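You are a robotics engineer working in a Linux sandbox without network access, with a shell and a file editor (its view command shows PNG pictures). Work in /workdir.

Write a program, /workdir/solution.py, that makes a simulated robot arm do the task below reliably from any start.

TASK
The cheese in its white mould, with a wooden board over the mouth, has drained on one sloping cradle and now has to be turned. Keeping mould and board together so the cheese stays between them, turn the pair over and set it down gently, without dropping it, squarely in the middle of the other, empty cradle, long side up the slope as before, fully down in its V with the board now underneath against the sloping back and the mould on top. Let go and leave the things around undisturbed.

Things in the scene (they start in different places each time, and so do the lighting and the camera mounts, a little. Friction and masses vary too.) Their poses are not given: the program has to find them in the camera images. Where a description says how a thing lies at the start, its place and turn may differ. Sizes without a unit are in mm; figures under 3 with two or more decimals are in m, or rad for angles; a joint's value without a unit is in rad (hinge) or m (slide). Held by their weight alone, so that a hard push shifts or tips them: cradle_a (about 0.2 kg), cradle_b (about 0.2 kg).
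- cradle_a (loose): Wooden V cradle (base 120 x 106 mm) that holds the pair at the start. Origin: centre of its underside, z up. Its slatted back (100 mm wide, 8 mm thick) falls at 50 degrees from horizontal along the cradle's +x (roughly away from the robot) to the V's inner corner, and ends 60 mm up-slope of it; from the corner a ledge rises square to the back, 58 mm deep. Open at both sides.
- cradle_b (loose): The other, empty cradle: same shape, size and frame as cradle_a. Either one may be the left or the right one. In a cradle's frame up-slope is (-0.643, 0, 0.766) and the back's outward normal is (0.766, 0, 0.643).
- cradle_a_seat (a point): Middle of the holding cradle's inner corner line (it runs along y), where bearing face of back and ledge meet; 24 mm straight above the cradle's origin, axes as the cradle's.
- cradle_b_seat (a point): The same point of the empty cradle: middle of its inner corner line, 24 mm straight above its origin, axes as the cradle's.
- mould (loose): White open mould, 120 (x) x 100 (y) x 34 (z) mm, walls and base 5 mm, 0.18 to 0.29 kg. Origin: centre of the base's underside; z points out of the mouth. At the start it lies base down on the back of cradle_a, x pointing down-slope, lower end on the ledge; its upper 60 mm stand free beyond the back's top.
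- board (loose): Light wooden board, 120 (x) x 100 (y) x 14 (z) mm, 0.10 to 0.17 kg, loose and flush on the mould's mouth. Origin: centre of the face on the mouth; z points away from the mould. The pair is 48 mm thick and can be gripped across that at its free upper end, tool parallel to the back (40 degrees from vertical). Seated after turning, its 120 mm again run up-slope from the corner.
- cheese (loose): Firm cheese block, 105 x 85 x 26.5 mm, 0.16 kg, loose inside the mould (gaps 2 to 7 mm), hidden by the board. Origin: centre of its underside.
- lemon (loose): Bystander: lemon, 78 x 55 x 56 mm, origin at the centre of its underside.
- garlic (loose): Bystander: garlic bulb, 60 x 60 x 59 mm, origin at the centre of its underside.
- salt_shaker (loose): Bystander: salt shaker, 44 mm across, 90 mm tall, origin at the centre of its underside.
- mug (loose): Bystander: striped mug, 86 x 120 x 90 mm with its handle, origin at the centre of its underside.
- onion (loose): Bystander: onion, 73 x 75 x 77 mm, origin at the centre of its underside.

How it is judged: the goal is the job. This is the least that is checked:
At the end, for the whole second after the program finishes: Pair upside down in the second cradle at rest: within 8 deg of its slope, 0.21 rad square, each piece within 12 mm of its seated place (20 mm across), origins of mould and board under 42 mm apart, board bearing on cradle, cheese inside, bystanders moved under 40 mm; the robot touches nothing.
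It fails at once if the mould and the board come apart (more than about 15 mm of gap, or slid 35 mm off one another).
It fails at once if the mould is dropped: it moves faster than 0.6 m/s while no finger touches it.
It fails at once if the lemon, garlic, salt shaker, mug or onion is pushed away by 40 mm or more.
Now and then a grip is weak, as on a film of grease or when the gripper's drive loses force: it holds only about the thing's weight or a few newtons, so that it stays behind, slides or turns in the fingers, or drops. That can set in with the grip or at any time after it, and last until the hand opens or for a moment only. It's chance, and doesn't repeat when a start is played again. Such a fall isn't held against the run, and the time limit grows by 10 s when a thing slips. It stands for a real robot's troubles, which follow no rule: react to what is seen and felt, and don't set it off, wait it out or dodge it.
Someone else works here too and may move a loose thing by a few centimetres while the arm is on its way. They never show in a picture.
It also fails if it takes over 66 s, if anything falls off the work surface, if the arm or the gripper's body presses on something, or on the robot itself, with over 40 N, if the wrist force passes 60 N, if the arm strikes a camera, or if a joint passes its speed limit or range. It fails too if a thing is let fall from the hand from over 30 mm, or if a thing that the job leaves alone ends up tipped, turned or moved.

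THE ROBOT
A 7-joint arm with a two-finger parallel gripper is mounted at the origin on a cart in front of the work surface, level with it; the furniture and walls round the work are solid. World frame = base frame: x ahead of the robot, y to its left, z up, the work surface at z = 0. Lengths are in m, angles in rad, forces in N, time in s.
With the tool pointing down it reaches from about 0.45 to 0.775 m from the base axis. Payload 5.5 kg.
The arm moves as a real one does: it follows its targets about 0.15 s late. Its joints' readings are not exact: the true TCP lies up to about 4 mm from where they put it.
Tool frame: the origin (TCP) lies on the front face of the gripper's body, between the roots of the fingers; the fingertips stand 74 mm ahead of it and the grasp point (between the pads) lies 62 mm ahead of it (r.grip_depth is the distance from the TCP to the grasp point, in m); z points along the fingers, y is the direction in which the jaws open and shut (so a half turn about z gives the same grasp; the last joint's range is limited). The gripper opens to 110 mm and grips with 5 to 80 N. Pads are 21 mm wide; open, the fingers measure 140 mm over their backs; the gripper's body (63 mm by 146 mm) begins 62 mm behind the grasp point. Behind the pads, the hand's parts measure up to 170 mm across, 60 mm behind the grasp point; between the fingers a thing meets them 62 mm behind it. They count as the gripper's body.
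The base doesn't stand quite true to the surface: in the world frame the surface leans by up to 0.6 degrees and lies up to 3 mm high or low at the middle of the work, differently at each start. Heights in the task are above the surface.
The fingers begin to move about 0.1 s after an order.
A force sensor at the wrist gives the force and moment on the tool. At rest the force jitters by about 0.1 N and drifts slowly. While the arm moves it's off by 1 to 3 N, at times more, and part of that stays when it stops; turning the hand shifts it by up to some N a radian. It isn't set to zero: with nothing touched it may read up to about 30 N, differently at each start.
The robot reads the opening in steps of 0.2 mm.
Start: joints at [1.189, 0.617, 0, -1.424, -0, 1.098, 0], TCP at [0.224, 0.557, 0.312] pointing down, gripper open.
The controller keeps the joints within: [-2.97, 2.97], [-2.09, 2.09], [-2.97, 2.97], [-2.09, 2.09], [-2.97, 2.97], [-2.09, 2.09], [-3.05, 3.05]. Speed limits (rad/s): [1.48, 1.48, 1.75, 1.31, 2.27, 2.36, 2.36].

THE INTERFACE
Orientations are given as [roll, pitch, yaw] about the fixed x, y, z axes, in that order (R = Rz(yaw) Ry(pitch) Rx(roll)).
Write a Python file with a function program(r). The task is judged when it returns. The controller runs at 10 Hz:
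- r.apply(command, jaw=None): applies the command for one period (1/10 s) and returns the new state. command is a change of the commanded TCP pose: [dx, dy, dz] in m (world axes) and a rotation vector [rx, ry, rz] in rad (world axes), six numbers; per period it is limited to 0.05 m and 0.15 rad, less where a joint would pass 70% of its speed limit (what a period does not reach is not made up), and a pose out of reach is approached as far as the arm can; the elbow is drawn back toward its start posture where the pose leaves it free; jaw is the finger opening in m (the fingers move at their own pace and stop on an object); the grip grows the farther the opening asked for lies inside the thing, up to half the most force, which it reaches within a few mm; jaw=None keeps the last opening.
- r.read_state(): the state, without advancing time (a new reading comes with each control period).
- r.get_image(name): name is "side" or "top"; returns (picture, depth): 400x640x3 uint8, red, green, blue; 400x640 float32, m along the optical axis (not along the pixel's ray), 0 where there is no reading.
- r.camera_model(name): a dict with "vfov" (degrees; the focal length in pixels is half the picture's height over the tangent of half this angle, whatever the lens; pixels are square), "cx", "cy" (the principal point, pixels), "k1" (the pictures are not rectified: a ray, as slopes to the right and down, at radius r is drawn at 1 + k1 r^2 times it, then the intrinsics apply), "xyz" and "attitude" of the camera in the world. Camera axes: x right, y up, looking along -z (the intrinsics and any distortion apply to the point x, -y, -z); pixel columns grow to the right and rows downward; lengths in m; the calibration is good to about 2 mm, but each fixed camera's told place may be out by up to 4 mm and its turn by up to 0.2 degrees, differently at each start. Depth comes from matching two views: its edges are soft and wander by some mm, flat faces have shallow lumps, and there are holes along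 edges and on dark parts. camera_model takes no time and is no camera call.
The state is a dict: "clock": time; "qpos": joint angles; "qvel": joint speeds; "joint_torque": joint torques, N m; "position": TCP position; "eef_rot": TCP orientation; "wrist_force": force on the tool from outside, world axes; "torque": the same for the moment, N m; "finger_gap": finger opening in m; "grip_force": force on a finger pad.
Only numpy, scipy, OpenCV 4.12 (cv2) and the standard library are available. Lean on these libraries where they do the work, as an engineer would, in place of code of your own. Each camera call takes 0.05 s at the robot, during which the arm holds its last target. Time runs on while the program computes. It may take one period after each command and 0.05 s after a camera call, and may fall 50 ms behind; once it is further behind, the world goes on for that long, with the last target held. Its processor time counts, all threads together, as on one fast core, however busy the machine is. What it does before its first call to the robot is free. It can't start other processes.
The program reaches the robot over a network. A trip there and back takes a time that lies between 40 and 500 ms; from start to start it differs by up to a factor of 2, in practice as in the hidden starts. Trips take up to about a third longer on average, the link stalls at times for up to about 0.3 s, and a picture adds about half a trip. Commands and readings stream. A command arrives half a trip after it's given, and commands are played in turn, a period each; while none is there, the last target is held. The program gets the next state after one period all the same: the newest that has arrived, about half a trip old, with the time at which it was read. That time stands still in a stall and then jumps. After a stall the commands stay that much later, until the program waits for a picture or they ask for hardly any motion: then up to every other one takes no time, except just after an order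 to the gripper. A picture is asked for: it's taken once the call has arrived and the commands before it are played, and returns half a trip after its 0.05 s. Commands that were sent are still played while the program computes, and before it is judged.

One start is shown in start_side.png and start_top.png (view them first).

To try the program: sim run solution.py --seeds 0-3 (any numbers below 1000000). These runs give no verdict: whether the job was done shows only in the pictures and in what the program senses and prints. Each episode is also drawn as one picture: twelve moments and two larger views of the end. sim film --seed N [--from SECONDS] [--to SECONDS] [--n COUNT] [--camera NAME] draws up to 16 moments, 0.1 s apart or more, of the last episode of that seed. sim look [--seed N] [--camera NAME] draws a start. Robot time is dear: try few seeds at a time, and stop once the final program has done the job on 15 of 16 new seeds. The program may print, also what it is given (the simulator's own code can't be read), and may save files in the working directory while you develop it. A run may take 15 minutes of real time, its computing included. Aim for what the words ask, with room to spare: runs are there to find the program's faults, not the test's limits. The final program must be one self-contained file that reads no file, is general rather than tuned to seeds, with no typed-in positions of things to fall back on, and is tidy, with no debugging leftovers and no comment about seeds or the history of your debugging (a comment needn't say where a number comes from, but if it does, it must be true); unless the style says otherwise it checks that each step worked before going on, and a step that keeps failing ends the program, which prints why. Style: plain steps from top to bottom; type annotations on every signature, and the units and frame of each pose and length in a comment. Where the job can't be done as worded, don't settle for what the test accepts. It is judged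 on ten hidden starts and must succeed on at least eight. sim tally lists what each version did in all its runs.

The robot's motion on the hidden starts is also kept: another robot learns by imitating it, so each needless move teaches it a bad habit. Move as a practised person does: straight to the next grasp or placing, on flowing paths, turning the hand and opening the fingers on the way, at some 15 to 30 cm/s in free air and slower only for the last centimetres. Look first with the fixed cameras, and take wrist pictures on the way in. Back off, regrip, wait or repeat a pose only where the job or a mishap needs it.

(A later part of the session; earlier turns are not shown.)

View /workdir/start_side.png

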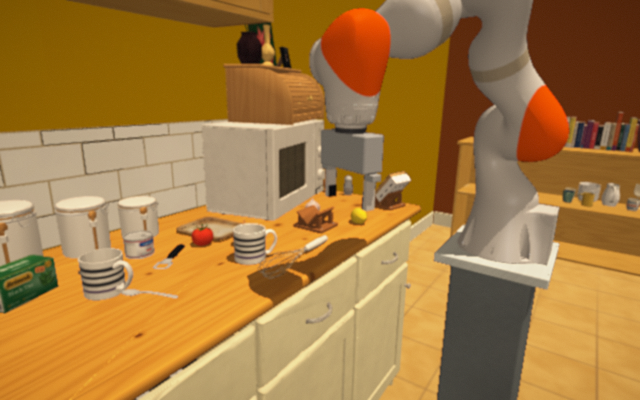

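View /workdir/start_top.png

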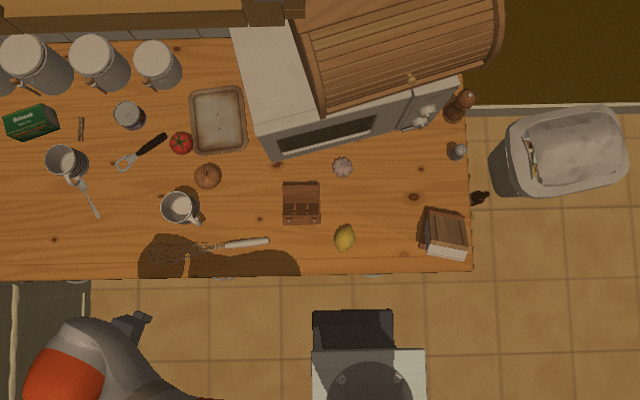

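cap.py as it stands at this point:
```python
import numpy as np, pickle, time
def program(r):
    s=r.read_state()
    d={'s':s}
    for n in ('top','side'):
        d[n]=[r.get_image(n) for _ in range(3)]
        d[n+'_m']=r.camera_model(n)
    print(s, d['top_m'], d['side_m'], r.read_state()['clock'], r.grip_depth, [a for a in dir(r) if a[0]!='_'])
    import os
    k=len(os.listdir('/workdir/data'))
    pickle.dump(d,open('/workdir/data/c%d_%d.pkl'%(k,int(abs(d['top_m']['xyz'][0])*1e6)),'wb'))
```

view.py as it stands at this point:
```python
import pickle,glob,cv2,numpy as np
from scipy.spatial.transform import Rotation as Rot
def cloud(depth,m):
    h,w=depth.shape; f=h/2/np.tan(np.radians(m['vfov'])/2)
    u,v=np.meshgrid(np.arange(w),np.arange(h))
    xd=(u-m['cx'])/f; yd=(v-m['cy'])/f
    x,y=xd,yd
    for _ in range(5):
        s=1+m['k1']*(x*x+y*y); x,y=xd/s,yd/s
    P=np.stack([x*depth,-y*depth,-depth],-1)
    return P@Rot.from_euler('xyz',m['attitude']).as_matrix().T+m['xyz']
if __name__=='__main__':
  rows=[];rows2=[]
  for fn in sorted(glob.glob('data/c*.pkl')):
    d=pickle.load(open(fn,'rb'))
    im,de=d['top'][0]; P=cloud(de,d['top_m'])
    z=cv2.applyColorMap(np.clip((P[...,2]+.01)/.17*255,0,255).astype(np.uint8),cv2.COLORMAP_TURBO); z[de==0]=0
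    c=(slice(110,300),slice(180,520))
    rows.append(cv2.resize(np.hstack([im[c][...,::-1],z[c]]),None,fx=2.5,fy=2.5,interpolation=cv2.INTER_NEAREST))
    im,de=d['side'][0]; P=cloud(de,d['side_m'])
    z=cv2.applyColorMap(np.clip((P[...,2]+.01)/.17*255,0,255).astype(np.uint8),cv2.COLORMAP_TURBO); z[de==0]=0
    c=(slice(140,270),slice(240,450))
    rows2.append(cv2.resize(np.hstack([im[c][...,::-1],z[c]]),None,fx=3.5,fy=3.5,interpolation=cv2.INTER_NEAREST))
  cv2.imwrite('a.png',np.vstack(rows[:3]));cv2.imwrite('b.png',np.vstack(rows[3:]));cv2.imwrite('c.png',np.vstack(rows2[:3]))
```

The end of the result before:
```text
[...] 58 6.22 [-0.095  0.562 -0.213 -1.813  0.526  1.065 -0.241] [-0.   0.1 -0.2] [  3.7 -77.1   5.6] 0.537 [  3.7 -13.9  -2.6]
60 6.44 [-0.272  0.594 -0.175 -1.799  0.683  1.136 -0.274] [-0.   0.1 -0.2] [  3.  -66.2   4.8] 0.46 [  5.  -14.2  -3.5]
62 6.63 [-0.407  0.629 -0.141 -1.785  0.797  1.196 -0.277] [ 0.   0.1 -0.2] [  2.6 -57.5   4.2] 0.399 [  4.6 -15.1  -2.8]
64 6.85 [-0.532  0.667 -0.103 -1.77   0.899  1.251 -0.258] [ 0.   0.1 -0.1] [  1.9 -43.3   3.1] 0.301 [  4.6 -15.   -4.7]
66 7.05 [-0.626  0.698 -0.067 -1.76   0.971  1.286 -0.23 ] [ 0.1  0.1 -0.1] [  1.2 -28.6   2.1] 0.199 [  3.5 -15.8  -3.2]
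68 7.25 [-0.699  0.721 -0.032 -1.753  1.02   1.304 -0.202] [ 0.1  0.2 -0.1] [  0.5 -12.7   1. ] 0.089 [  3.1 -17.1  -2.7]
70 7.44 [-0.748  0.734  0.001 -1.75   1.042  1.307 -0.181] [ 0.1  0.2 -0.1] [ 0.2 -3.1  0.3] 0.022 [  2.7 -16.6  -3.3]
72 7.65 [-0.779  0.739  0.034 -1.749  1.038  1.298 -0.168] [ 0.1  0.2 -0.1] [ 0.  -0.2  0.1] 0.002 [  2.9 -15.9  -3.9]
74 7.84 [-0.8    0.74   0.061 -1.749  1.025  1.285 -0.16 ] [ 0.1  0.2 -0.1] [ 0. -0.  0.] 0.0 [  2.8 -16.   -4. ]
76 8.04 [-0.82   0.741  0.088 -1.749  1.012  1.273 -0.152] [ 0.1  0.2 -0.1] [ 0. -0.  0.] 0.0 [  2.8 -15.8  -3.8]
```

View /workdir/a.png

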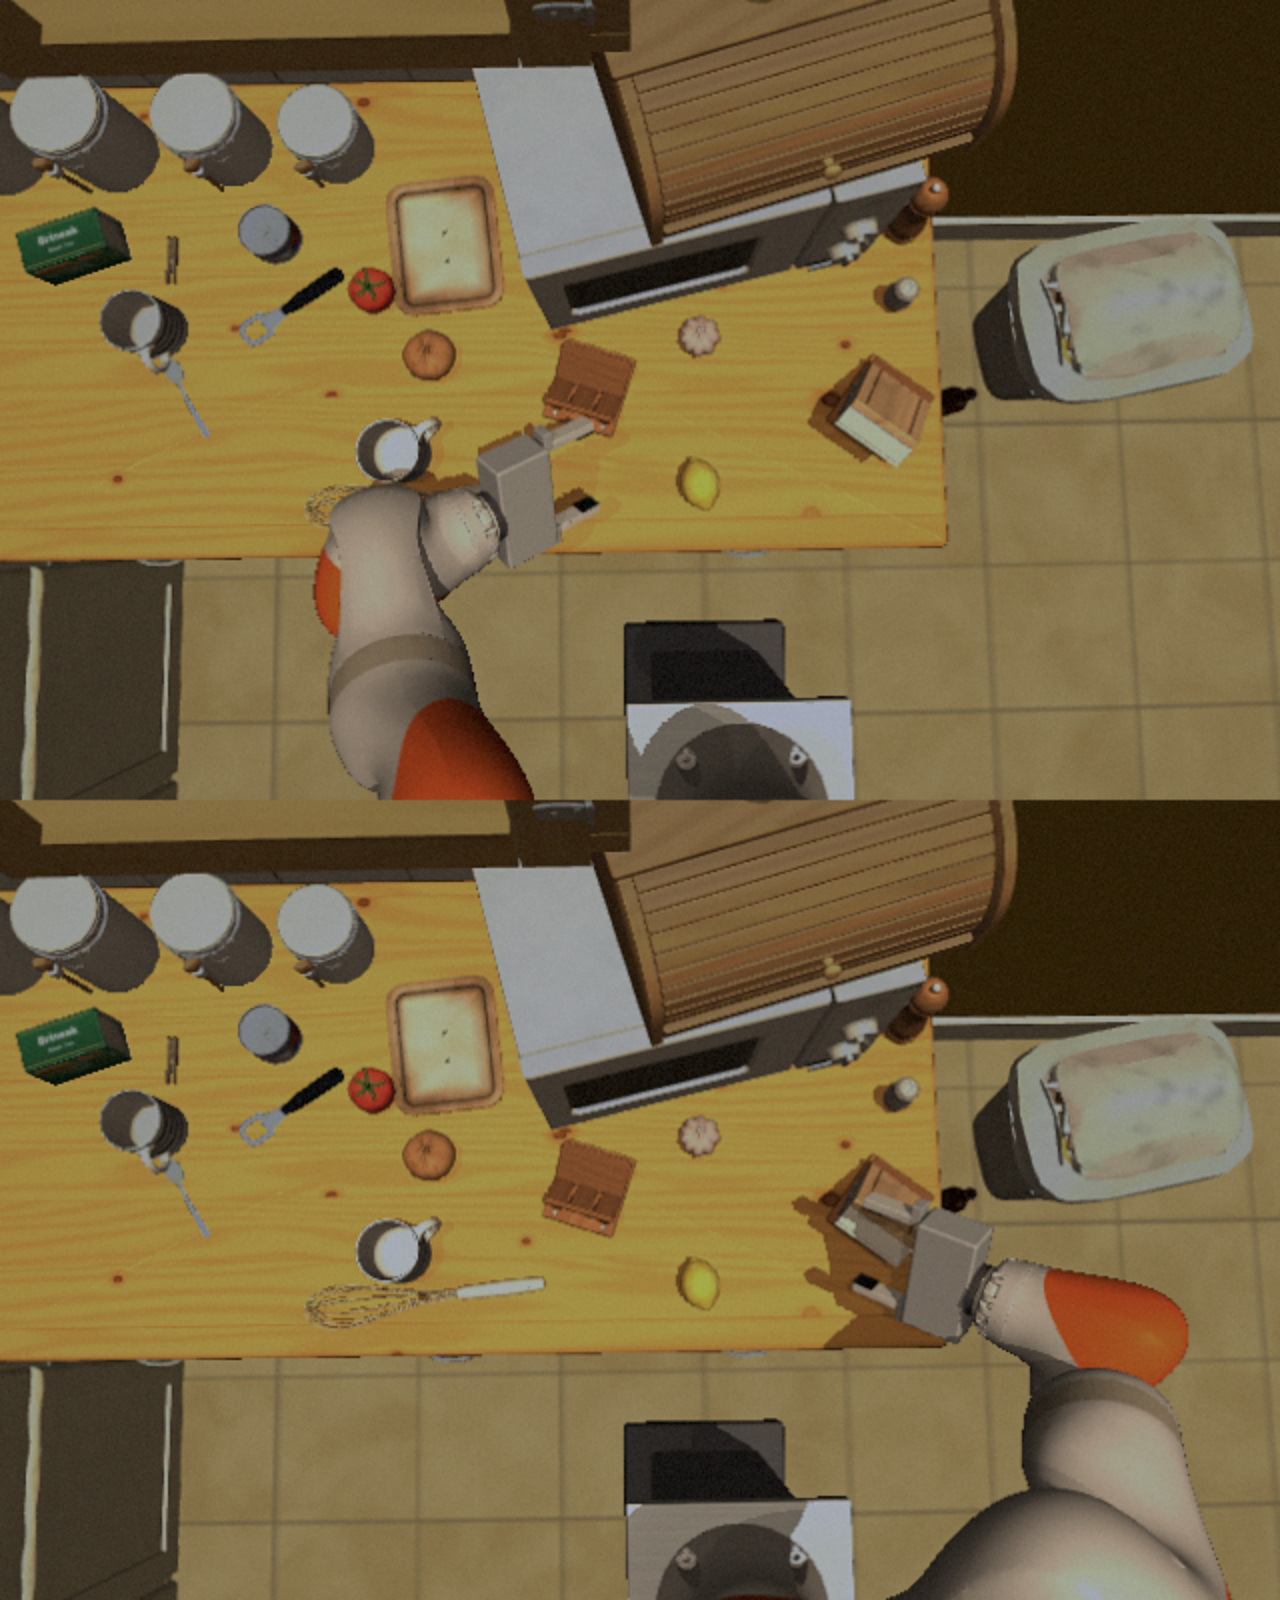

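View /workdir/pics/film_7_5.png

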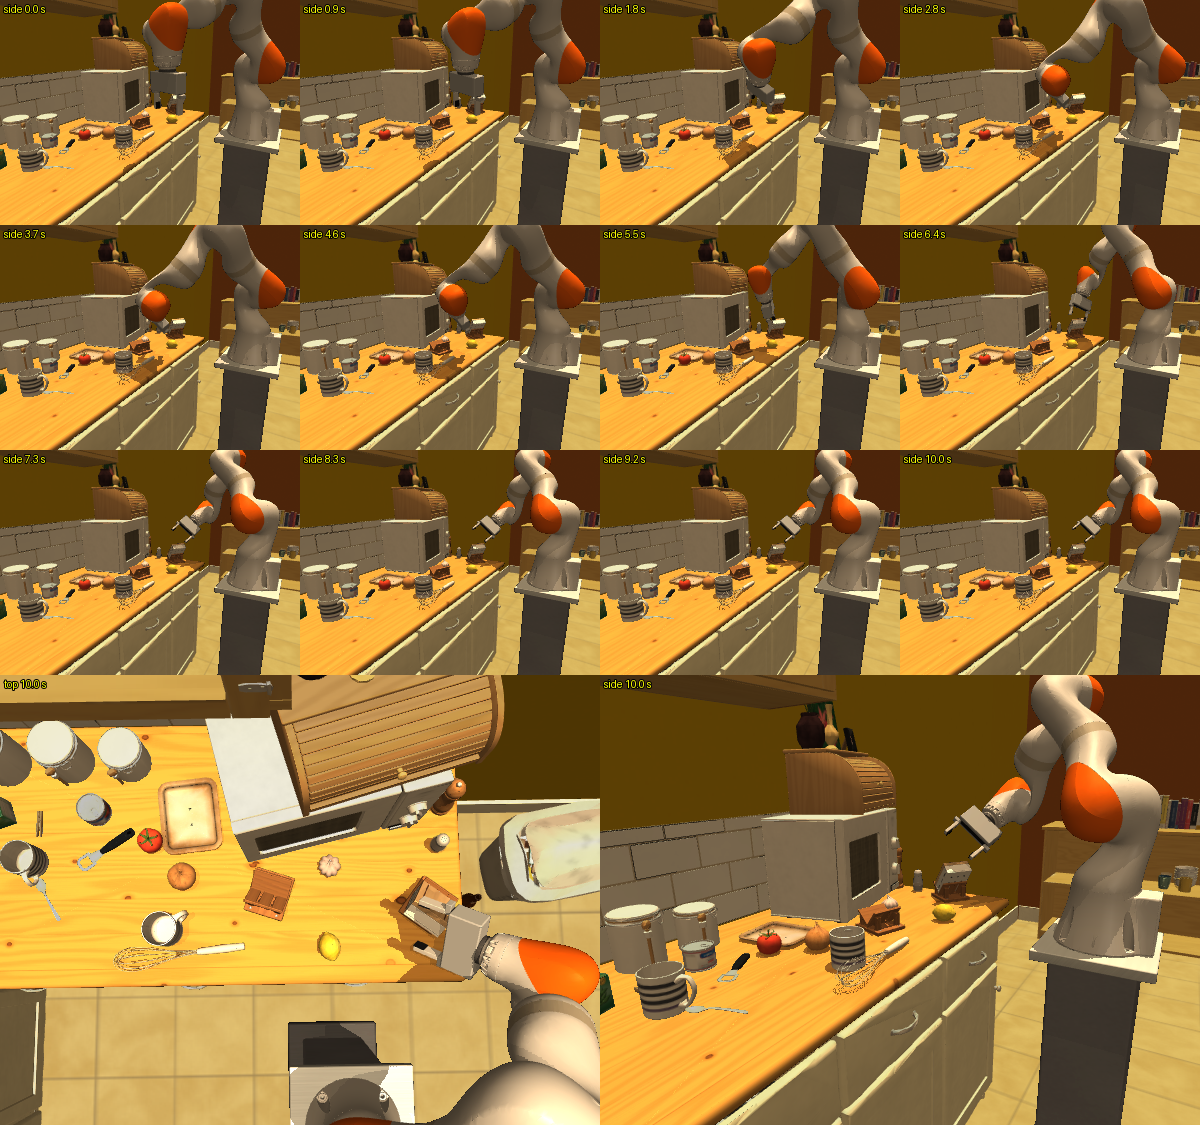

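```bash
cd /workdir; cat > cap.py <<'E'
import pickle
def program(r):
    d={'s':r.read_state(),'top':[r.get_image('top')],'top_m':r.camera_model('top')}
    k=int(abs(d['top_m']['xyz'][0])*1e6); print(k)
    pickle.dump(d,open('/workdir/data/d_%d.pkl'%k,'wb'))
E
sim run cap.py --seeds 6-23 | grep -v -e peaks -e printed | paste - - 
cat > v3.py <<'E'
from view import *
for fn in sorted(glob.glob('data/c*.pkl')):
    d=pickle.load(open(fn,'rb')); Z=[]
    for im,de in d['top']:
        P=cloud(de,d['top_m']); m=(abs(P[...,2])<.012)&(de>0)&(P[...,0]>.42)&(P[...,0]<.75)&(abs(P[...,1])<.4)
        A=np.c_[P[m][:,:2]-[.58,0],np.ones(m.sum())]; c=np.linalg.lstsq(A,P[m][:,2],rcond=None)[0]
        res=np.where(m,P[...,2]-(P[...,:2]-[.58,0])@c[:2]-c[2],0); Z.append(cv2.blur(res,(9,9)))
    print(c.round(4),res[m].std().round(4),Z[0][m].std().round(4),(Z[0]-Z[1])[m].std().round(4))
E
python3 v3.py
```

```text
seed 6: ran (1.69 s)	    440614
seed 7: ran (1.78 s)	    441639
seed 8: ran (1.85 s)	    425667
seed 9: ran (1.89 s)	    427678
seed 10: ran (1.68 s)	    443965
seed 11: ran (1.82 s)	    418500
seed 12: ran (1.72 s)	    418211
seed 13: ran (1.67 s)	    453740
seed 14: ran (1.63 s)	    415520
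seed 15: ran (1.83 s)	    421802
seed 16: ran (1.68 s)	    422955
seed 17: ran (1.83 s)	    440623
seed 18: ran (1.67 s)	    404091
seed 19: ran (1.88 s)	    417882
seed 20: ran (1.87 s)	    443475
seed 21: ran (1.77 s)	    457154
seed 22: ran (1.73 s)	    454935
seed 23: ran (1.84 s)	    424089
18 run	
[0.0117 0.0012 0.0003] 0.0041 0.0022 0.0018
[-0.0063  0.0036  0.0031] 0.0039 0.002 0.0016
[0.003  0.007  0.0012] 0.004 0.002 0.0016
[0.0033 0.0083 0.003 ] 0.0039 0.0018 0.0016
[0.0013 0.0091 0.0023] 0.004 0.002 0.0015
[-0.0079 -0.002  -0.0002] 0.0041 0.0019 0.0015
```

```bash
cd /workdir; cat > vis.py <<'E'
from __future__ import annotations

import itertools
from dataclasses import dataclass
from typing import Any, Callable, Sequence

import cv2
import numpy as np
from scipy.spatial.transform import Rotation

Array = np.ndarray
Box = tuple[Array, Array]  # pose of its centre in its owner's frame, half sizes (m)


def pose(xyz: Sequence[float] = (0, 0, 0), turn: Sequence[float] = (0, 0, 0)) -> Array:
    """Pose(s) from a shift (m) and a rotation vector (rad), both in the parent frame."""
    xyz, turn = np.broadcast_arrays(np.array(xyz, float), np.array(turn, float))
    out = np.tile(np.eye(4), xyz.shape[:-1] + (1, 1))
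    out[..., :3, :3] = Rotation.from_rotvec(turn.copy()).as_matrix()
    out[..., :3, 3] = xyz
    return out


def carry(frames: Array, points: Array) -> Array:
    """Points (m) given in the frame(s), expressed in the parent frame."""
    return points @ np.swapaxes(frames[..., :3, :3], -1, -2) + frames[..., None, :3, 3]


def box(frame: Array, low: Sequence[float], high: Sequence[float]) -> Box:
    """The box between two corners (m, in the given frame)."""
    return frame @ pose(np.add(low, high) / 2), np.subtract(high, low) / 2


def placed(frame: Array, boxes: list[Box]) -> list[Box]:
    return [(frame @ centre, half) for centre, half in boxes]


SLOPE = pose((0, 0, 0.024), (0, np.radians(50), 0))
SEATED = SLOPE @ pose((-0.060, 0, 0.024))
FLIP = pose(turn=(np.pi, 0, 0))
CRADLE = [box(np.eye(4), (-0.060, -0.053, 0), (0.060, 0.053, 0.008)),
          box(SLOPE, (-0.060, -0.050, -0.008), (0, 0.050, 0)),
          box(SLOPE, (0, -0.050, -0.008), (0.008, 0.050, 0.058))]
PAIR = [box(np.eye(4), (-0.060, -0.050, -0.024), (0.060, 0.050, 0.010)),
        box(np.eye(4), (-0.060, -0.050, 0.010), (0.060, 0.050, 0.024))]
LOADED = CRADLE + placed(SEATED, PAIR)
BODY = [box(np.eye(4), (-0.0315, -0.073, -0.072), (0.0315, 0.073, 0))]


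class View:
    def __init__(self, picture: Array, depth: Array, model: dict[str, Any]) -> None:
        self.picture, self.depth, self.k1 = picture, depth, model["k1"]
        self.eye = np.array(model["xyz"])
        self.axes = Rotation.from_euler("xyz", model["attitude"]).as_matrix() * (1, -1, -1)
        self.focal = depth.shape[0] / 2 / np.tan(np.radians(model["vfov"]) / 2)
        self.centre = np.array([model["cx"], model["cy"]])
        logs = np.log(picture.astype(np.float32) + 10)
        self.tones = cv2.transform(logs, np.float32([[-1, 1, 0], [-0.5, 0, 0.5], [0.1, 0.1, 0.05]]))

    def project(self, points: Array) -> tuple[Array, Array]:
        local = (points - self.eye) @ self.axes
        slopes = local[..., :2] / local[..., 2:]
        bend = 1 + self.k1 * (slopes[..., :1] ** 2 + slopes[..., 1:] ** 2)
        return self.centre + self.focal * slopes * bend, local[..., 2]

    def beyond(self, points: Array) -> Array:
        pixels, depths = self.project(points)
        index = np.rint(pixels).astype(int)
        seen = self.depth[index[..., 1].clip(0, self.depth.shape[0] - 1), index[..., 0].clip(0, self.depth.shape[1] - 1)]
        return np.where(seen > 0, seen - depths, np.nan)

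    def cloud(self) -> Array:
        rows, columns = np.nonzero(self.depth[::2, ::2])
        drawn = (2 * np.c_[columns, rows] - self.centre) / self.focal
        slopes = drawn
        for _ in range(2):
            slopes = drawn / (1 + self.k1 * (slopes ** 2).sum(1, keepdims=True))
        rays = np.c_[slopes, np.ones(len(slopes))] @ self.axes.T
        return self.eye + rays * self.depth[2 * rows, 2 * columns, None]


def hidden(points: Array, eye: Array, boxes: list[Box]) -> Array:
    blocked = np.zeros(points.shape[:-1], bool)
    for centre, half in boxes:
        start = (points - centre[:3, 3]) @ centre[:3, :3]
        ray = (eye - points) @ centre[:3, :3] + 1e-12
        ends = np.array([(side * (half - 0.0003) - start) / ray for side in (-1, 1)])
        blocked |= ends.min(0).max(-1).clip(0) < ends.max(0).min(-1)
    return blocked


def face_points(boxes: list[Box], spacing: float) -> Array:
    points = []
    for (centre, half), axis in itertools.product(boxes, range(3)):
        counts = np.ceil(2 * half / spacing)
        ticks = [h * ((2 * np.arange(n) + 1) / n - 1) for h, n in zip(half, counts)]
        ticks[axis] = np.array([-half[axis], half[axis]])
        points.append(carry(centre, np.array(list(itertools.product(*ticks)))))
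    return np.vstack(points)


def edge_pieces(boxes: list[Box]) -> Array:
    pieces = []
    for (centre, half), axis, signs in itertools.product(boxes, range(3), itertools.product((-1, 1), repeat=2)):
        count = round(half[axis] / 0.010)
        if count >= 2:
            line = np.tile(np.insert(signs, axis, 0) * half, (7 * count, 1))
            line[:, axis] = np.linspace(-1, 1, 7 * count) * (half[axis] - 0.003)
            pieces.append(carry(centre, line).reshape(count, 7, 3))
    return np.vstack(pieces)


def nudges(x: float, y: float, turn: float, count: int) -> Array:
    grid = np.array(list(itertools.product(np.linspace(-1, 1, count), repeat=3)))
    return pose(grid * (x, y, 0), grid * (0, 0, turn))


def depth_misfit(view: View, points: Array, poses: Array) -> Array:
    beyond = view.beyond(carry(poses, points)) / 0.015
    return np.nan_to_num(np.abs(beyond.clip(-0.7, 1)), nan=0.5).mean(-1)


def top_points(boxes, rim):
    points = face_points(boxes, 0.016)
    points = points[~hidden(points, np.array([0, 0, 10.0]), boxes)]
    points = points[points[:, 2] > 0.012]
    ring = face_points([box(np.eye(4), (rim, -0.068, 0), (0.072, 0.068, 0.001))], 0.02)
    ring = ring[np.isclose(ring[:,2],0.0005)]
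    return np.vstack([points, ring])


def fit_edges(view: View, boxes: list[Box], guess: Array, trials: Array, screens: list[Box] = []) -> tuple[Array, float]:
    pieces = edge_pieces(boxes)
    world = carry(guess, pieces)
    covered = hidden(world, view.eye, placed(guess, boxes) + screens) | (view.beyond(world) < -0.035)
    keep = ~covered.any(1)
    pixels = view.project(world[keep])[0]
    along = pixels[:, -1] - pixels[:, 0]
    across = along[:, ::-1] * (1, -1) / np.linalg.norm(along, axis=1, keepdims=True)
    offsets = np.arange(-32, 33) / 4
    probes = (pixels[:, :, None] + across[:, None, None] * offsets[:, None]).astype(np.float32)
    tones = cv2.remap(view.tones, probes.reshape(-1, len(offsets), 2), None, cv2.INTER_LINEAR)
    profiles = tones.reshape(len(pixels), 7, -1, 3).mean(1)
    from scipy.ndimage import gaussian_filter1d
    contrast = np.sqrt(np.linalg.norm(gaussian_filter1d(profiles, 2, axis=1, order=1), axis=2))
    poses = guess @ trials
    shifts = ((view.project(carry(poses, pieces[keep, 3]))[0] - pixels[:, 3]) * across).sum(-1)
    index = (4 * shifts + 32).clip(0, 63.99); i = index.astype(int); k = np.arange(len(pixels)); f=index-i
    scores = (contrast[k, i]*(1-f)+contrast[k,i+1]*f).mean(1)
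    global LAST; LAST = pieces[keep]
    return poses[scores.argmax()], scores.max()/contrast.mean()


def table(cloud):
    reach = np.hypot(cloud[:, 0], cloud[:, 1])
    near = cloud[(reach > 0.4) & (reach < 0.8) & (np.abs(cloud[:, 2]) < 0.02)]
    plane = np.zeros(3)
    for band in (0.02, 0.01, 0.007):
        flat = near[np.abs(near[:, 2] - near[:, :2] @ plane[:2] - plane[2]) < band]
        plane = np.linalg.lstsq(np.c_[flat[:, :2], np.ones(len(flat))], flat[:, 2], rcond=None)[0]
    return plane


def find(view, plane, boxes, spots, yaws, rim):
    points = top_points(boxes, rim)
    xyz = np.c_[spots, spots @ plane[:2] + plane[2]]
    poses = (pose(xyz)[:, None] @ pose(turn=np.outer(yaws, (0, 0, 1)))).reshape(-1, 4, 4)
    rough = depth_misfit(view, points[::3], poses)
    poses = poses[np.argsort(rough)[:100]]
    best = poses[depth_misfit(view, points, poses).argmin()]
    poses = best @ nudges(0.009, 0.009, 0.15, 7)
    m=depth_misfit(view, points, poses)
    coarse = best = poses[m.argmin()]
    best, s = fit_edges(view, boxes, best, nudges(0.008, 0.008, 0.12, 11))
    best, s = fit_edges(view, boxes, best, nudges(0.002, 0.002, 0.03, 7))
    return best, coarse, m.min(), s

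def draw(view, T, pieces, sc=6, R=35):
    c=np.rint(view.project(T[:3,3]+[0,0,.05*(T[2,3]<.05)])[0]).astype(int)
    im=cv2.resize(cv2.getRectSubPix(view.picture[...,::-1].copy(),(2*R+1,2*R+1),tuple(map(float,c))),None,fx=sc,fy=sc,interpolation=cv2.INTER_CUBIC)
    for p in view.project(carry(T,pieces.reshape(-1,3)))[0]:
        cv2.circle(im,tuple(np.rint((p-c+R+.5)*sc-.5).astype(int)),1,(255,255,0),-1)
    return im

if __name__ == '__main__':
    import glob, pickle, time
    tiles=[];out=[]
    for fn in sorted(glob.glob('data/[cd]*.pkl')):
        d=pickle.load(open(fn,'rb')); t=time.process_time()
        v=View(*d['top'][0],d['top_m']); c=v.cloud(); pl=table(c); res=[]
        h=c[:,2]-c[:,:2]@pl[:2]-pl[2]; reach=np.hypot(c[:,0],c[:,1])
        for boxes,h0,rim in ((LOADED,.099,-.095),(CRADLE,.03,-.072)):
            sp=np.unique(np.round(c[(abs(h-h0)<.012)&(reach>.35)&(reach<.85),:2]/.01),axis=0)*.01
            T,C,m,s=find(v,pl,boxes,sp,np.radians(np.arange(-72,73,12)),rim)
            y=lambda T:np.degrees(np.arctan2(T[1,0],T[0,0]))
            print(fn[5:14],len(sp),T[:3,3].round(3),round(y(T),1),'coarse',((np.linalg.inv(T)@C)[:2,3]*1e3).round(1),round(y(C)-y(T),1),round(m,2),round(s,2),end=' | ')
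            tiles.append(draw(v,T,LAST)); res.append(T)
        print(round(time.process_time()-t,2)); out.append((fn,*res))
    pickle.dump(out,open('data/poses.pk','wb'))
    for k in range(0,len(tiles),16): cv2.imwrite('t%d.png'%(k//16),np.vstack([np.hstack(tiles[i:i+4]) for i in range(k,k+16,4)]))
E
OMP_NUM_THREADS=1 OPENBLAS_NUM_THREADS=1 python3 vis.py
```

View /workdir/t0.png

```text
c0_432336 96 [ 0.471 -0.058 -0.001] 5.5 coarse [-3.9 -2.3] 0.8 0.42 2.04 | c0_432336 354 [0.561 0.104 0.   ] -13.6 coarse [-1.8 -3.7] -4.1 0.41 1.84 | 0.19
c1_457779 101 [ 0.521 -0.189  0.003] -7.2 coarse [-4.2 -3.7] -1.9 0.41 1.73 | c1_457779 331 [0.548 0.208 0.004] -3.4 coarse [-1.6 -0.7] 0.0 0.39 1.62 | 0.17
c2_444288 88 [0.563 0.112 0.001] -28.1 coarse [-2.1  6.3] 4.1 0.42 2.13 | c2_444288 348 [ 0.683 -0.137  0.   ] 9.1 coarse [-3.2 -2.5] 0.0 0.37 1.69 | 0.15
c3_428330 93 [0.584 0.13  0.005] -40.9 coarse [-1.2  5.7] 4.9 0.42 2.01 | c3_428330 360 [ 0.489 -0.048  0.003] -17.7 coarse [0.9 1.6] 0.0 0.45 1.65 | 0.16
c4_422131 98 [ 0.563 -0.213  0.   ] -36.1 coarse [ 1.9 -7.4] -2.8 0.44 1.97 | c4_422131 340 [0.599 0.205 0.005] -17.8 coarse [ 2.5 -1.8] 3.0 0.36 1.93 | 0.16
c5_456214 85 [ 0.585  0.199 -0.001] 2.8 coarse [-1.4  4.2] -2.8 0.42 2.09 | c5_456214 368 [ 0.575 -0.147 -0.   ] -13.6 coarse [-2.6 -1.4] -4.1 0.41 1.91 | 0.16
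d_404091. 94 [ 0.584 -0.179 -0.013] -2.9 coarse [-0.7 -7.1] 0.0 0.42 1.86 | d_404091. 357 [ 0.546  0.148 -0.011] 2.8 coarse [3.8 1.7] 5.8 0.4 1.77 | 0.17
d_415520. 96 [ 0.68  -0.138 -0.   ] -6.1 coarse [-3.3 -2.1] -2.5 0.41 2.03 | d_415520. 372 [ 0.566  0.207 -0.002] 8.3 coarse [1.2 5.1] 0.8 0.37 1.87 | 0.17
d_417882. 92 [ 0.485 -0.199 -0.003] -16.4 coarse [-4.2 -2.2] -1.4 0.44 1.77 | d_417882. 334 [0.588 0.295 0.002] 1.1 coarse [-1.4  1.1] -6.9 0.41 1.7 | 0.15
d_418211. 87 [ 0.631 -0.155  0.006] -8.2 coarse [ 3.3 -2.4] 1.9 0.44 1.89 | d_418211. 364 [0.561 0.244 0.005] -15.5 coarse [0.2 2.5] -2.8 0.42 1.72 | 0.15
d_418500. 92 [ 0.446  0.15  -0.008] 0.2 coarse [0.6 2.7] 5.5 0.43 2.12 | d_418500. 353 [ 0.518 -0.115 -0.007] -14.9 coarse [ 0.  -4.1] 0.0 0.37 1.5 | 0.14
d_421802. 103 [ 0.579  0.216 -0.002] -36.0 coarse [-1.6  0.9] 0.0 0.45 1.98 | d_421802. 361 [ 0.537 -0.223 -0.007] -7.0 coarse [-2.5 -6.5] 4.1 0.47 1.67 | 0.14
d_422955. 96 [ 0.669 -0.16   0.006] -8.3 coarse [-2.3 -2.5] -0.8 0.43 1.89 | d_422955. 348 [0.521 0.145 0.004] 15.0 coarse [ 1.2 -4.7] 2.8 0.37 1.8 | 0.19
d_424089. 106 [0.592 0.206 0.003] -23.8 coarse [-0.7  2.3] -0.2 0.43 1.97 | d_424089. 353 [ 0.52  -0.059  0.003] -12.1 coarse [-0.2 -3.9] -2.8 0.39 1.46 | 0.17
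d_425667. 91 [0.568 0.242 0.003] 4.8 coarse [3.2 1.5] -1.4 0.44 1.95 | d_425667. 343 [ 0.614 -0.129  0.002] -5.0 coarse [-2.6 -5.3] -4.1 0.42 1.85 | 0.15
d_427678. 93 [ 0.631 -0.128  0.004] -9.1 coarse [-0.9  0.9] 0.0 0.4 1.88 | d_427678. 330 [0.497 0.126 0.004] 16.7 coarse [ 1.3 -3.3] -4.7 0.4 2.0 | 0.16
d_440614. 90 [0.583 0.187 0.01 ] -4.0 coarse [-0.9  9.3] 1.1 0.48 2.01 | d_440614. 352 [ 0.643 -0.181  0.009] -7.1 coarse [-1.5 -6.4] 0.8 0.41 1.76 | 0.15
d_440623. 105 [0.53  0.146 0.002] -1.5 coarse [-3.1  4.2] -1.4 0.39 2.09 | d_440623. 348 [ 0.581 -0.092 -0.001] 4.2 coarse [-3.8  4.9] -1.4 0.41 1.52 | 0.17
d_441639. 92 [ 0.482 -0.068 -0.005] -10.4 coarse [ 1.  -2.1] 4.1 0.42 1.9 | d_441639. 357 [0.633 0.327 0.002] 12.8 coarse [-1.6  0.5] 5.5 0.44 1.84 | 0.17
d_443475. 94 [ 0.541 -0.177  0.014] -18.5 coarse [-3.5 -2.9] -5.5 0.41 1.86 | d_443475. 327 [0.54  0.186 0.011] 18.4 coarse [-4.7 -1.8] 2.8 0.44 1.73 | 0.2
d_443965. 95 [0.616 0.212 0.002] -1.5 coarse [0.7 0.7] -1.4 0.48 2.06 | d_443965. 332 [ 0.673 -0.211 -0.003] 13.3 coarse [-4.6 -8. ] -4.1 0.41 1.59 | 0.17
d_453740. 105 [ 0.512 -0.058  0.009] -3.0 coarse [-2.  -7.9] -2.8 0.45 1.91 | d_453740. 330 [0.566 0.167 0.01 ] -19.6 coarse [-0.6 -1.6] 1.4 0.41 1.68 | 0.17
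d_454935. 93 [ 0.586 -0.128  0.002] 9.1 coarse [ 0.7 -3. ] 8.6 0.4 1.86 | d_454935. 358 [0.58  0.272 0.002] 13.4 coarse [-0.7 -1.6] -1.4 0.43 1.87 | 0.17
d_457154. 96 [0.494 0.15  0.009] -28.9 coarse [-3.2  1. ] -1.4 0.46 2.06 | d_457154. 350 [ 0.49  -0.136  0.009] -15.2 coarse [1.6 2.3] -0.2 0.44 1.48 | 0.15
```

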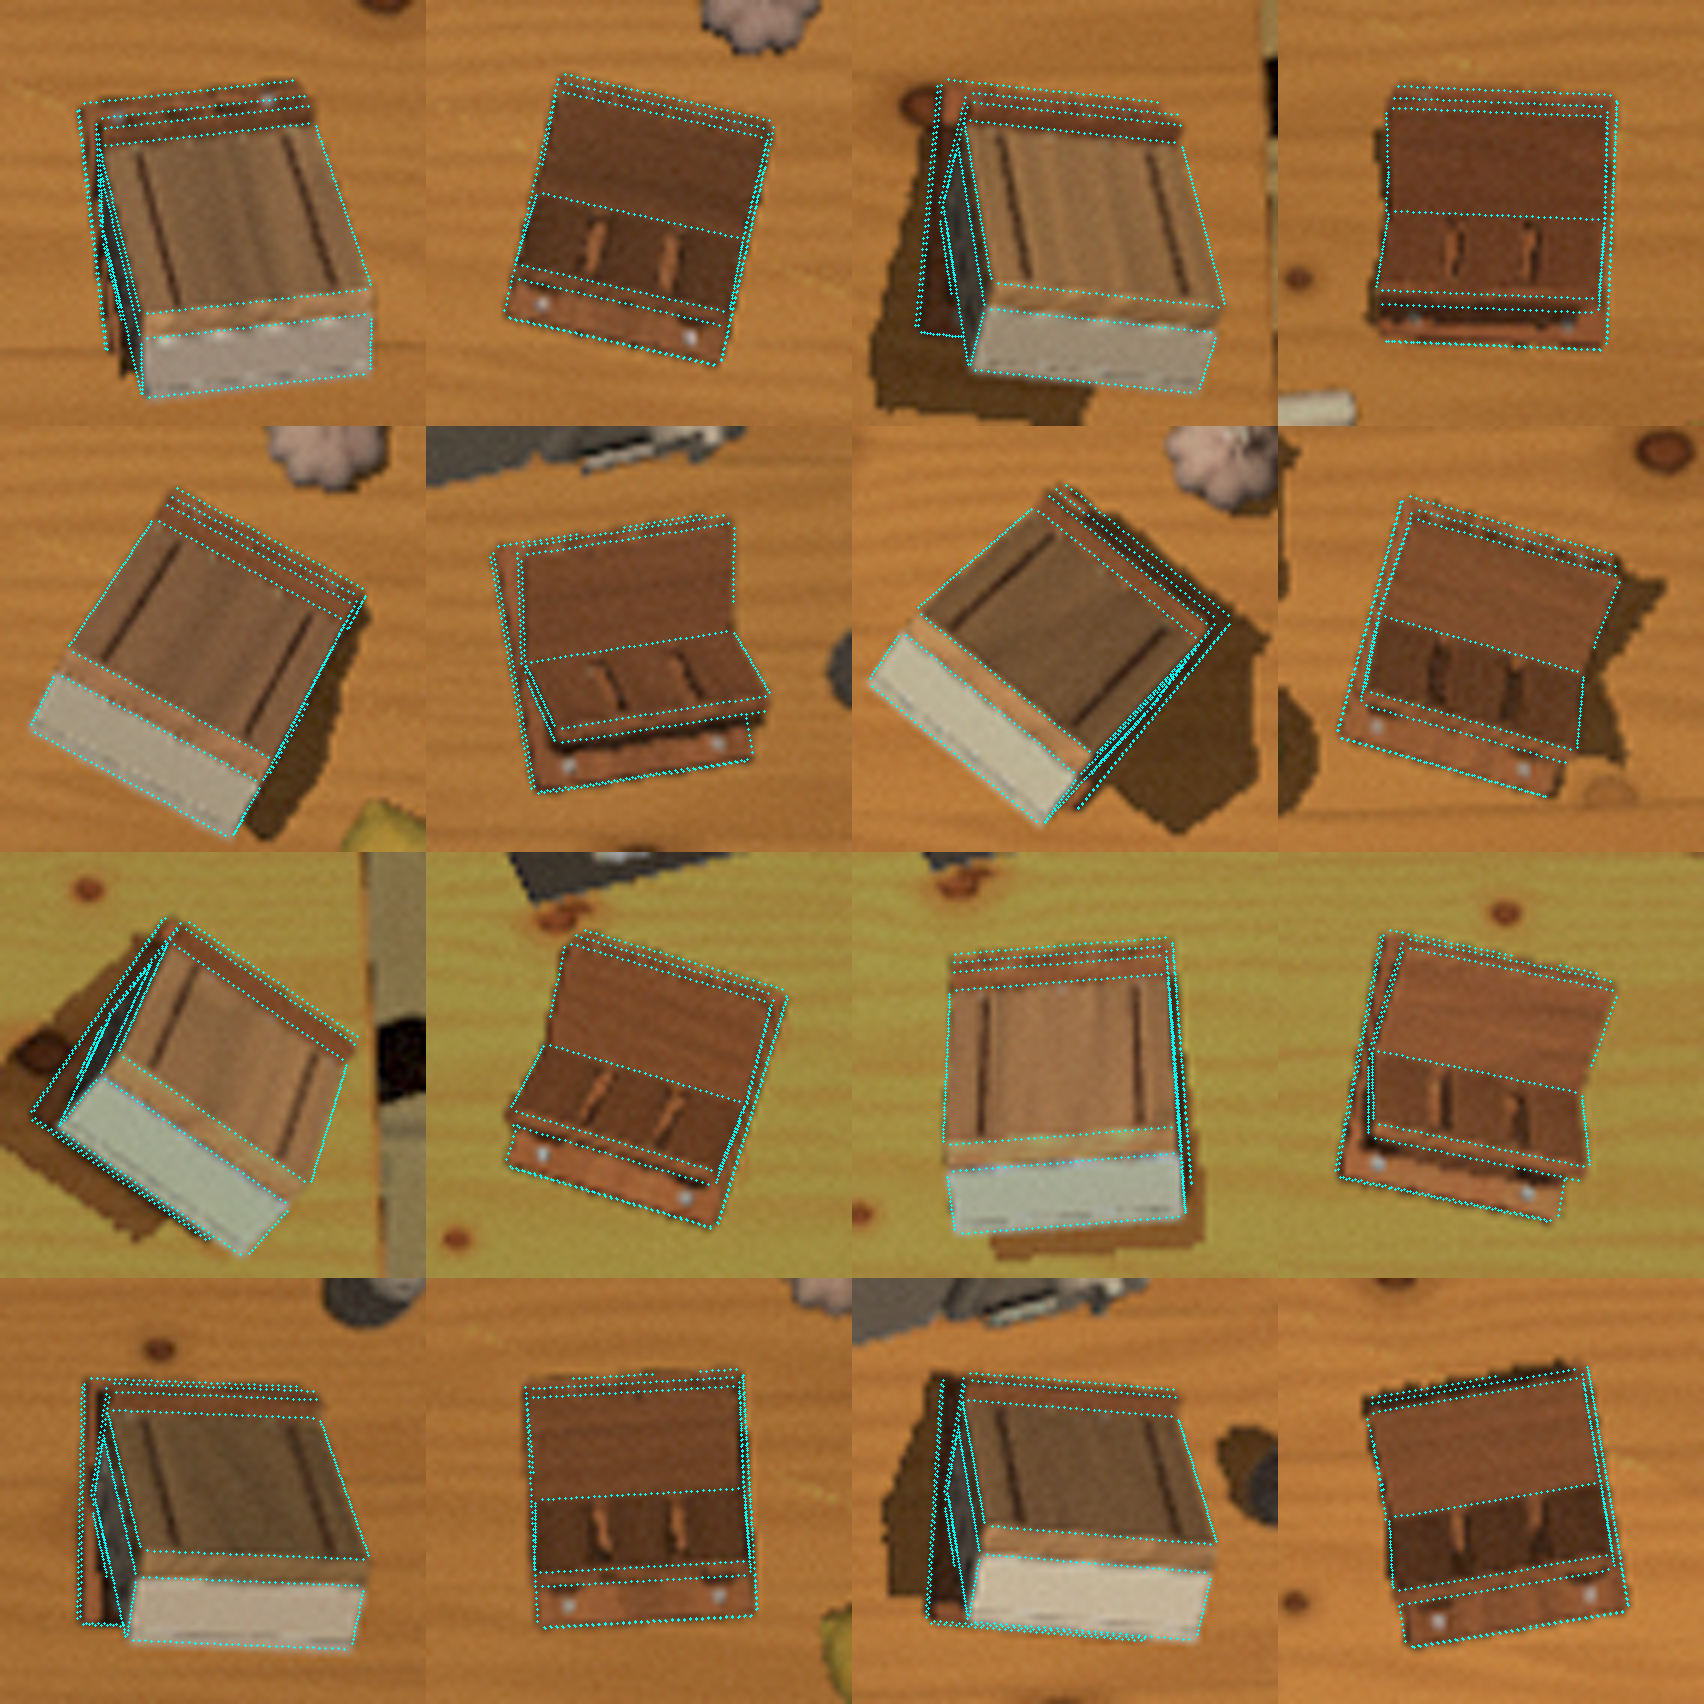

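```bash
cd /workdir; cat > reach.py <<'E'
from vis import *
import pickle
def tool(phi,yoff=.008):  # in pair frame
    z=np.array([np.cos(phi),-np.sin(phi),0]); y=np.array([0,0,1.]); T=np.eye(4)
    T[:3,:3]=np.c_[np.cross(y,z),y,z]; T[:3,3]=np.array([-.028,yoff*np.sin(phi),0])-.0615*z; return T
def d(T): return np.linalg.norm(T[:3,3]-.2095*T[:3,2]-[0,0,.36])
print('min',np.sqrt(.42**2+.16+2*.42*.4*np.cos(2.09)),np.sqrt(.42**2+.16+2*.42*.4*np.cos(2.05)))
phis=np.arange(-90,91,10); print(' '*44,phis)
for fn,A,B in pickle.load(open('data/poses.pk','rb')):
    y=lambda T:np.degrees(np.arctan2(T[1,0],T[0,0]))
    o=1 if A[1,3]>B[1,3] else -1
    print(fn[5:14],'%5.2f %5.2f %4.0f |%5.2f %5.2f %4.0f '%(A[0,3],A[1,3],y(A),B[0,3],B[1,3],y(B)),np.array([int(1e3*min(d(A@SEATED@tool(o*p)),d(B@SEATED@FLIP@tool(o*p)))) for p in np.radians(phis)]))
E
python3 -c "
import numpy as np; np.set_printoptions(linewidth=200); exec(open('reach.py').read())"
```

```text
min 0.4119229604316617 0.42600419680729024
                                             [-90 -80 -70 -60 -50 -40 -30 -20 -10   0  10  20  30  40  50  60  70  80  90]
c0_432336  0.47 -0.06    5 | 0.56  0.10  -14  [525 482 438 395 353 316 286 267 263 274 299 333 373 416 460 505 547 587 625]
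c1_457779  0.52 -0.19   -7 | 0.55  0.21   -3  [556 513 472 434 402 379 358 344 342 352 375 406 444 485 528 571 613 653 690]
c2_444288  0.56  0.11  -28 | 0.68 -0.14    9  [484 441 403 371 350 341 346 365 395 433 476 521 568 614 658 699 737 771 800]
c3_428330  0.58  0.13  -41 | 0.49 -0.05  -18  [450 412 381 362 355 364 385 346 313 290 280 284 302 331 367 408 451 495 538]
c4_422131  0.56 -0.21  -36 | 0.60  0.21  -18  [539 498 461 430 409 400 404 420 427 403 389 388 398 419 449 485 525 567 609]
c5_456214  0.58  0.20    3 | 0.58 -0.15  -14  [620 577 536 496 461 432 412 403 389 384 390 409 436 470 509 551 593 634 674]
d_404091.  0.58 -0.18   -3 | 0.55  0.15    3  [599 556 514 472 433 399 373 358 355 365 387 418 455 497 540 583 626 666 703]
d_415520.  0.68 -0.14   -6 | 0.57  0.21    8  [627 585 543 502 465 432 408 393 390 399 420 449 485 525 567 609 651 691 728]
d_417882.  0.48 -0.20  -16 | 0.59  0.29    1  [590 549 506 463 421 383 351 327 315 317 331 357 392 431 473 517 560 601 640]
d_418211.  0.63 -0.15   -8 | 0.56  0.24  -16  [513 471 434 404 384 377 382 401 430 440 452 474 504 540 579 620 661 701 740]
d_418500.  0.45  0.15    0 | 0.52 -0.12  -15  [502 457 413 369 329 295 270 259 263 282 313 342 370 404 444 486 530 572 613]
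d_421802.  0.58  0.22  -36 | 0.54 -0.22   -7  [461 424 396 379 376 388 380 369 370 384 409 442 481 523 566 609 651 690 727]
d_422955.  0.67 -0.16   -8 | 0.52  0.14   15  [623 583 541 499 457 417 382 354 336 330 337 357 386 422 462 504 546 588 628]
d_424089.  0.59  0.21  -24 | 0.52 -0.06  -12  [511 471 435 409 393 390 389 355 330 315 314 326 350 383 421 462 505 548 589]
d_425667.  0.57  0.24    5 | 0.61 -0.13   -5  [608 566 524 486 452 424 407 400 406 419 434 457 489 526 566 608 649 690 728]
d_427678.  0.63 -0.13   -9 | 0.50  0.13   17  [614 575 533 490 447 406 368 336 313 303 306 323 350 385 425 468 511 553 593]
d_440614.  0.58  0.19   -4 | 0.64 -0.18   -7  [586 543 502 465 433 408 394 392 402 424 454 490 531 569 609 650 691 731 768]
d_440623.  0.53  0.15   -1 | 0.58 -0.09    4  [561 518 475 434 397 366 345 335 338 354 381 416 456 498 542 585 627 666 702]
d_441639.  0.48 -0.07  -10 | 0.63  0.33   13  [597 557 515 472 428 385 346 313 290 279 283 301 330 366 407 451 495 537 578]
d_443475.  0.54 -0.18  -18 | 0.54  0.19   18  [645 606 564 522 481 443 409 383 365 358 364 381 408 442 480 521 563 604 644]
d_443965.  0.62  0.21   -1 | 0.67 -0.21   13  [627 585 544 507 475 451 436 433 441 461 489 524 564 606 649 691 732 770 805]
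d_453740.  0.51 -0.06   -3 | 0.57  0.17  -20  [506 463 425 392 369 358 349 323 308 306 317 341 373 411 453 495 538 579 618]
d_454935.  0.59 -0.13    9 | 0.58  0.27   13  [580 537 496 457 424 399 384 381 390 411 441 478 519 558 599 641 683 722 759]
d_457154.  0.49  0.15  -29 | 0.49 -0.14  -15  [413 370 332 302 284 281 294 320 305 298 306 326 356 392 433 476 518 560 600]
```

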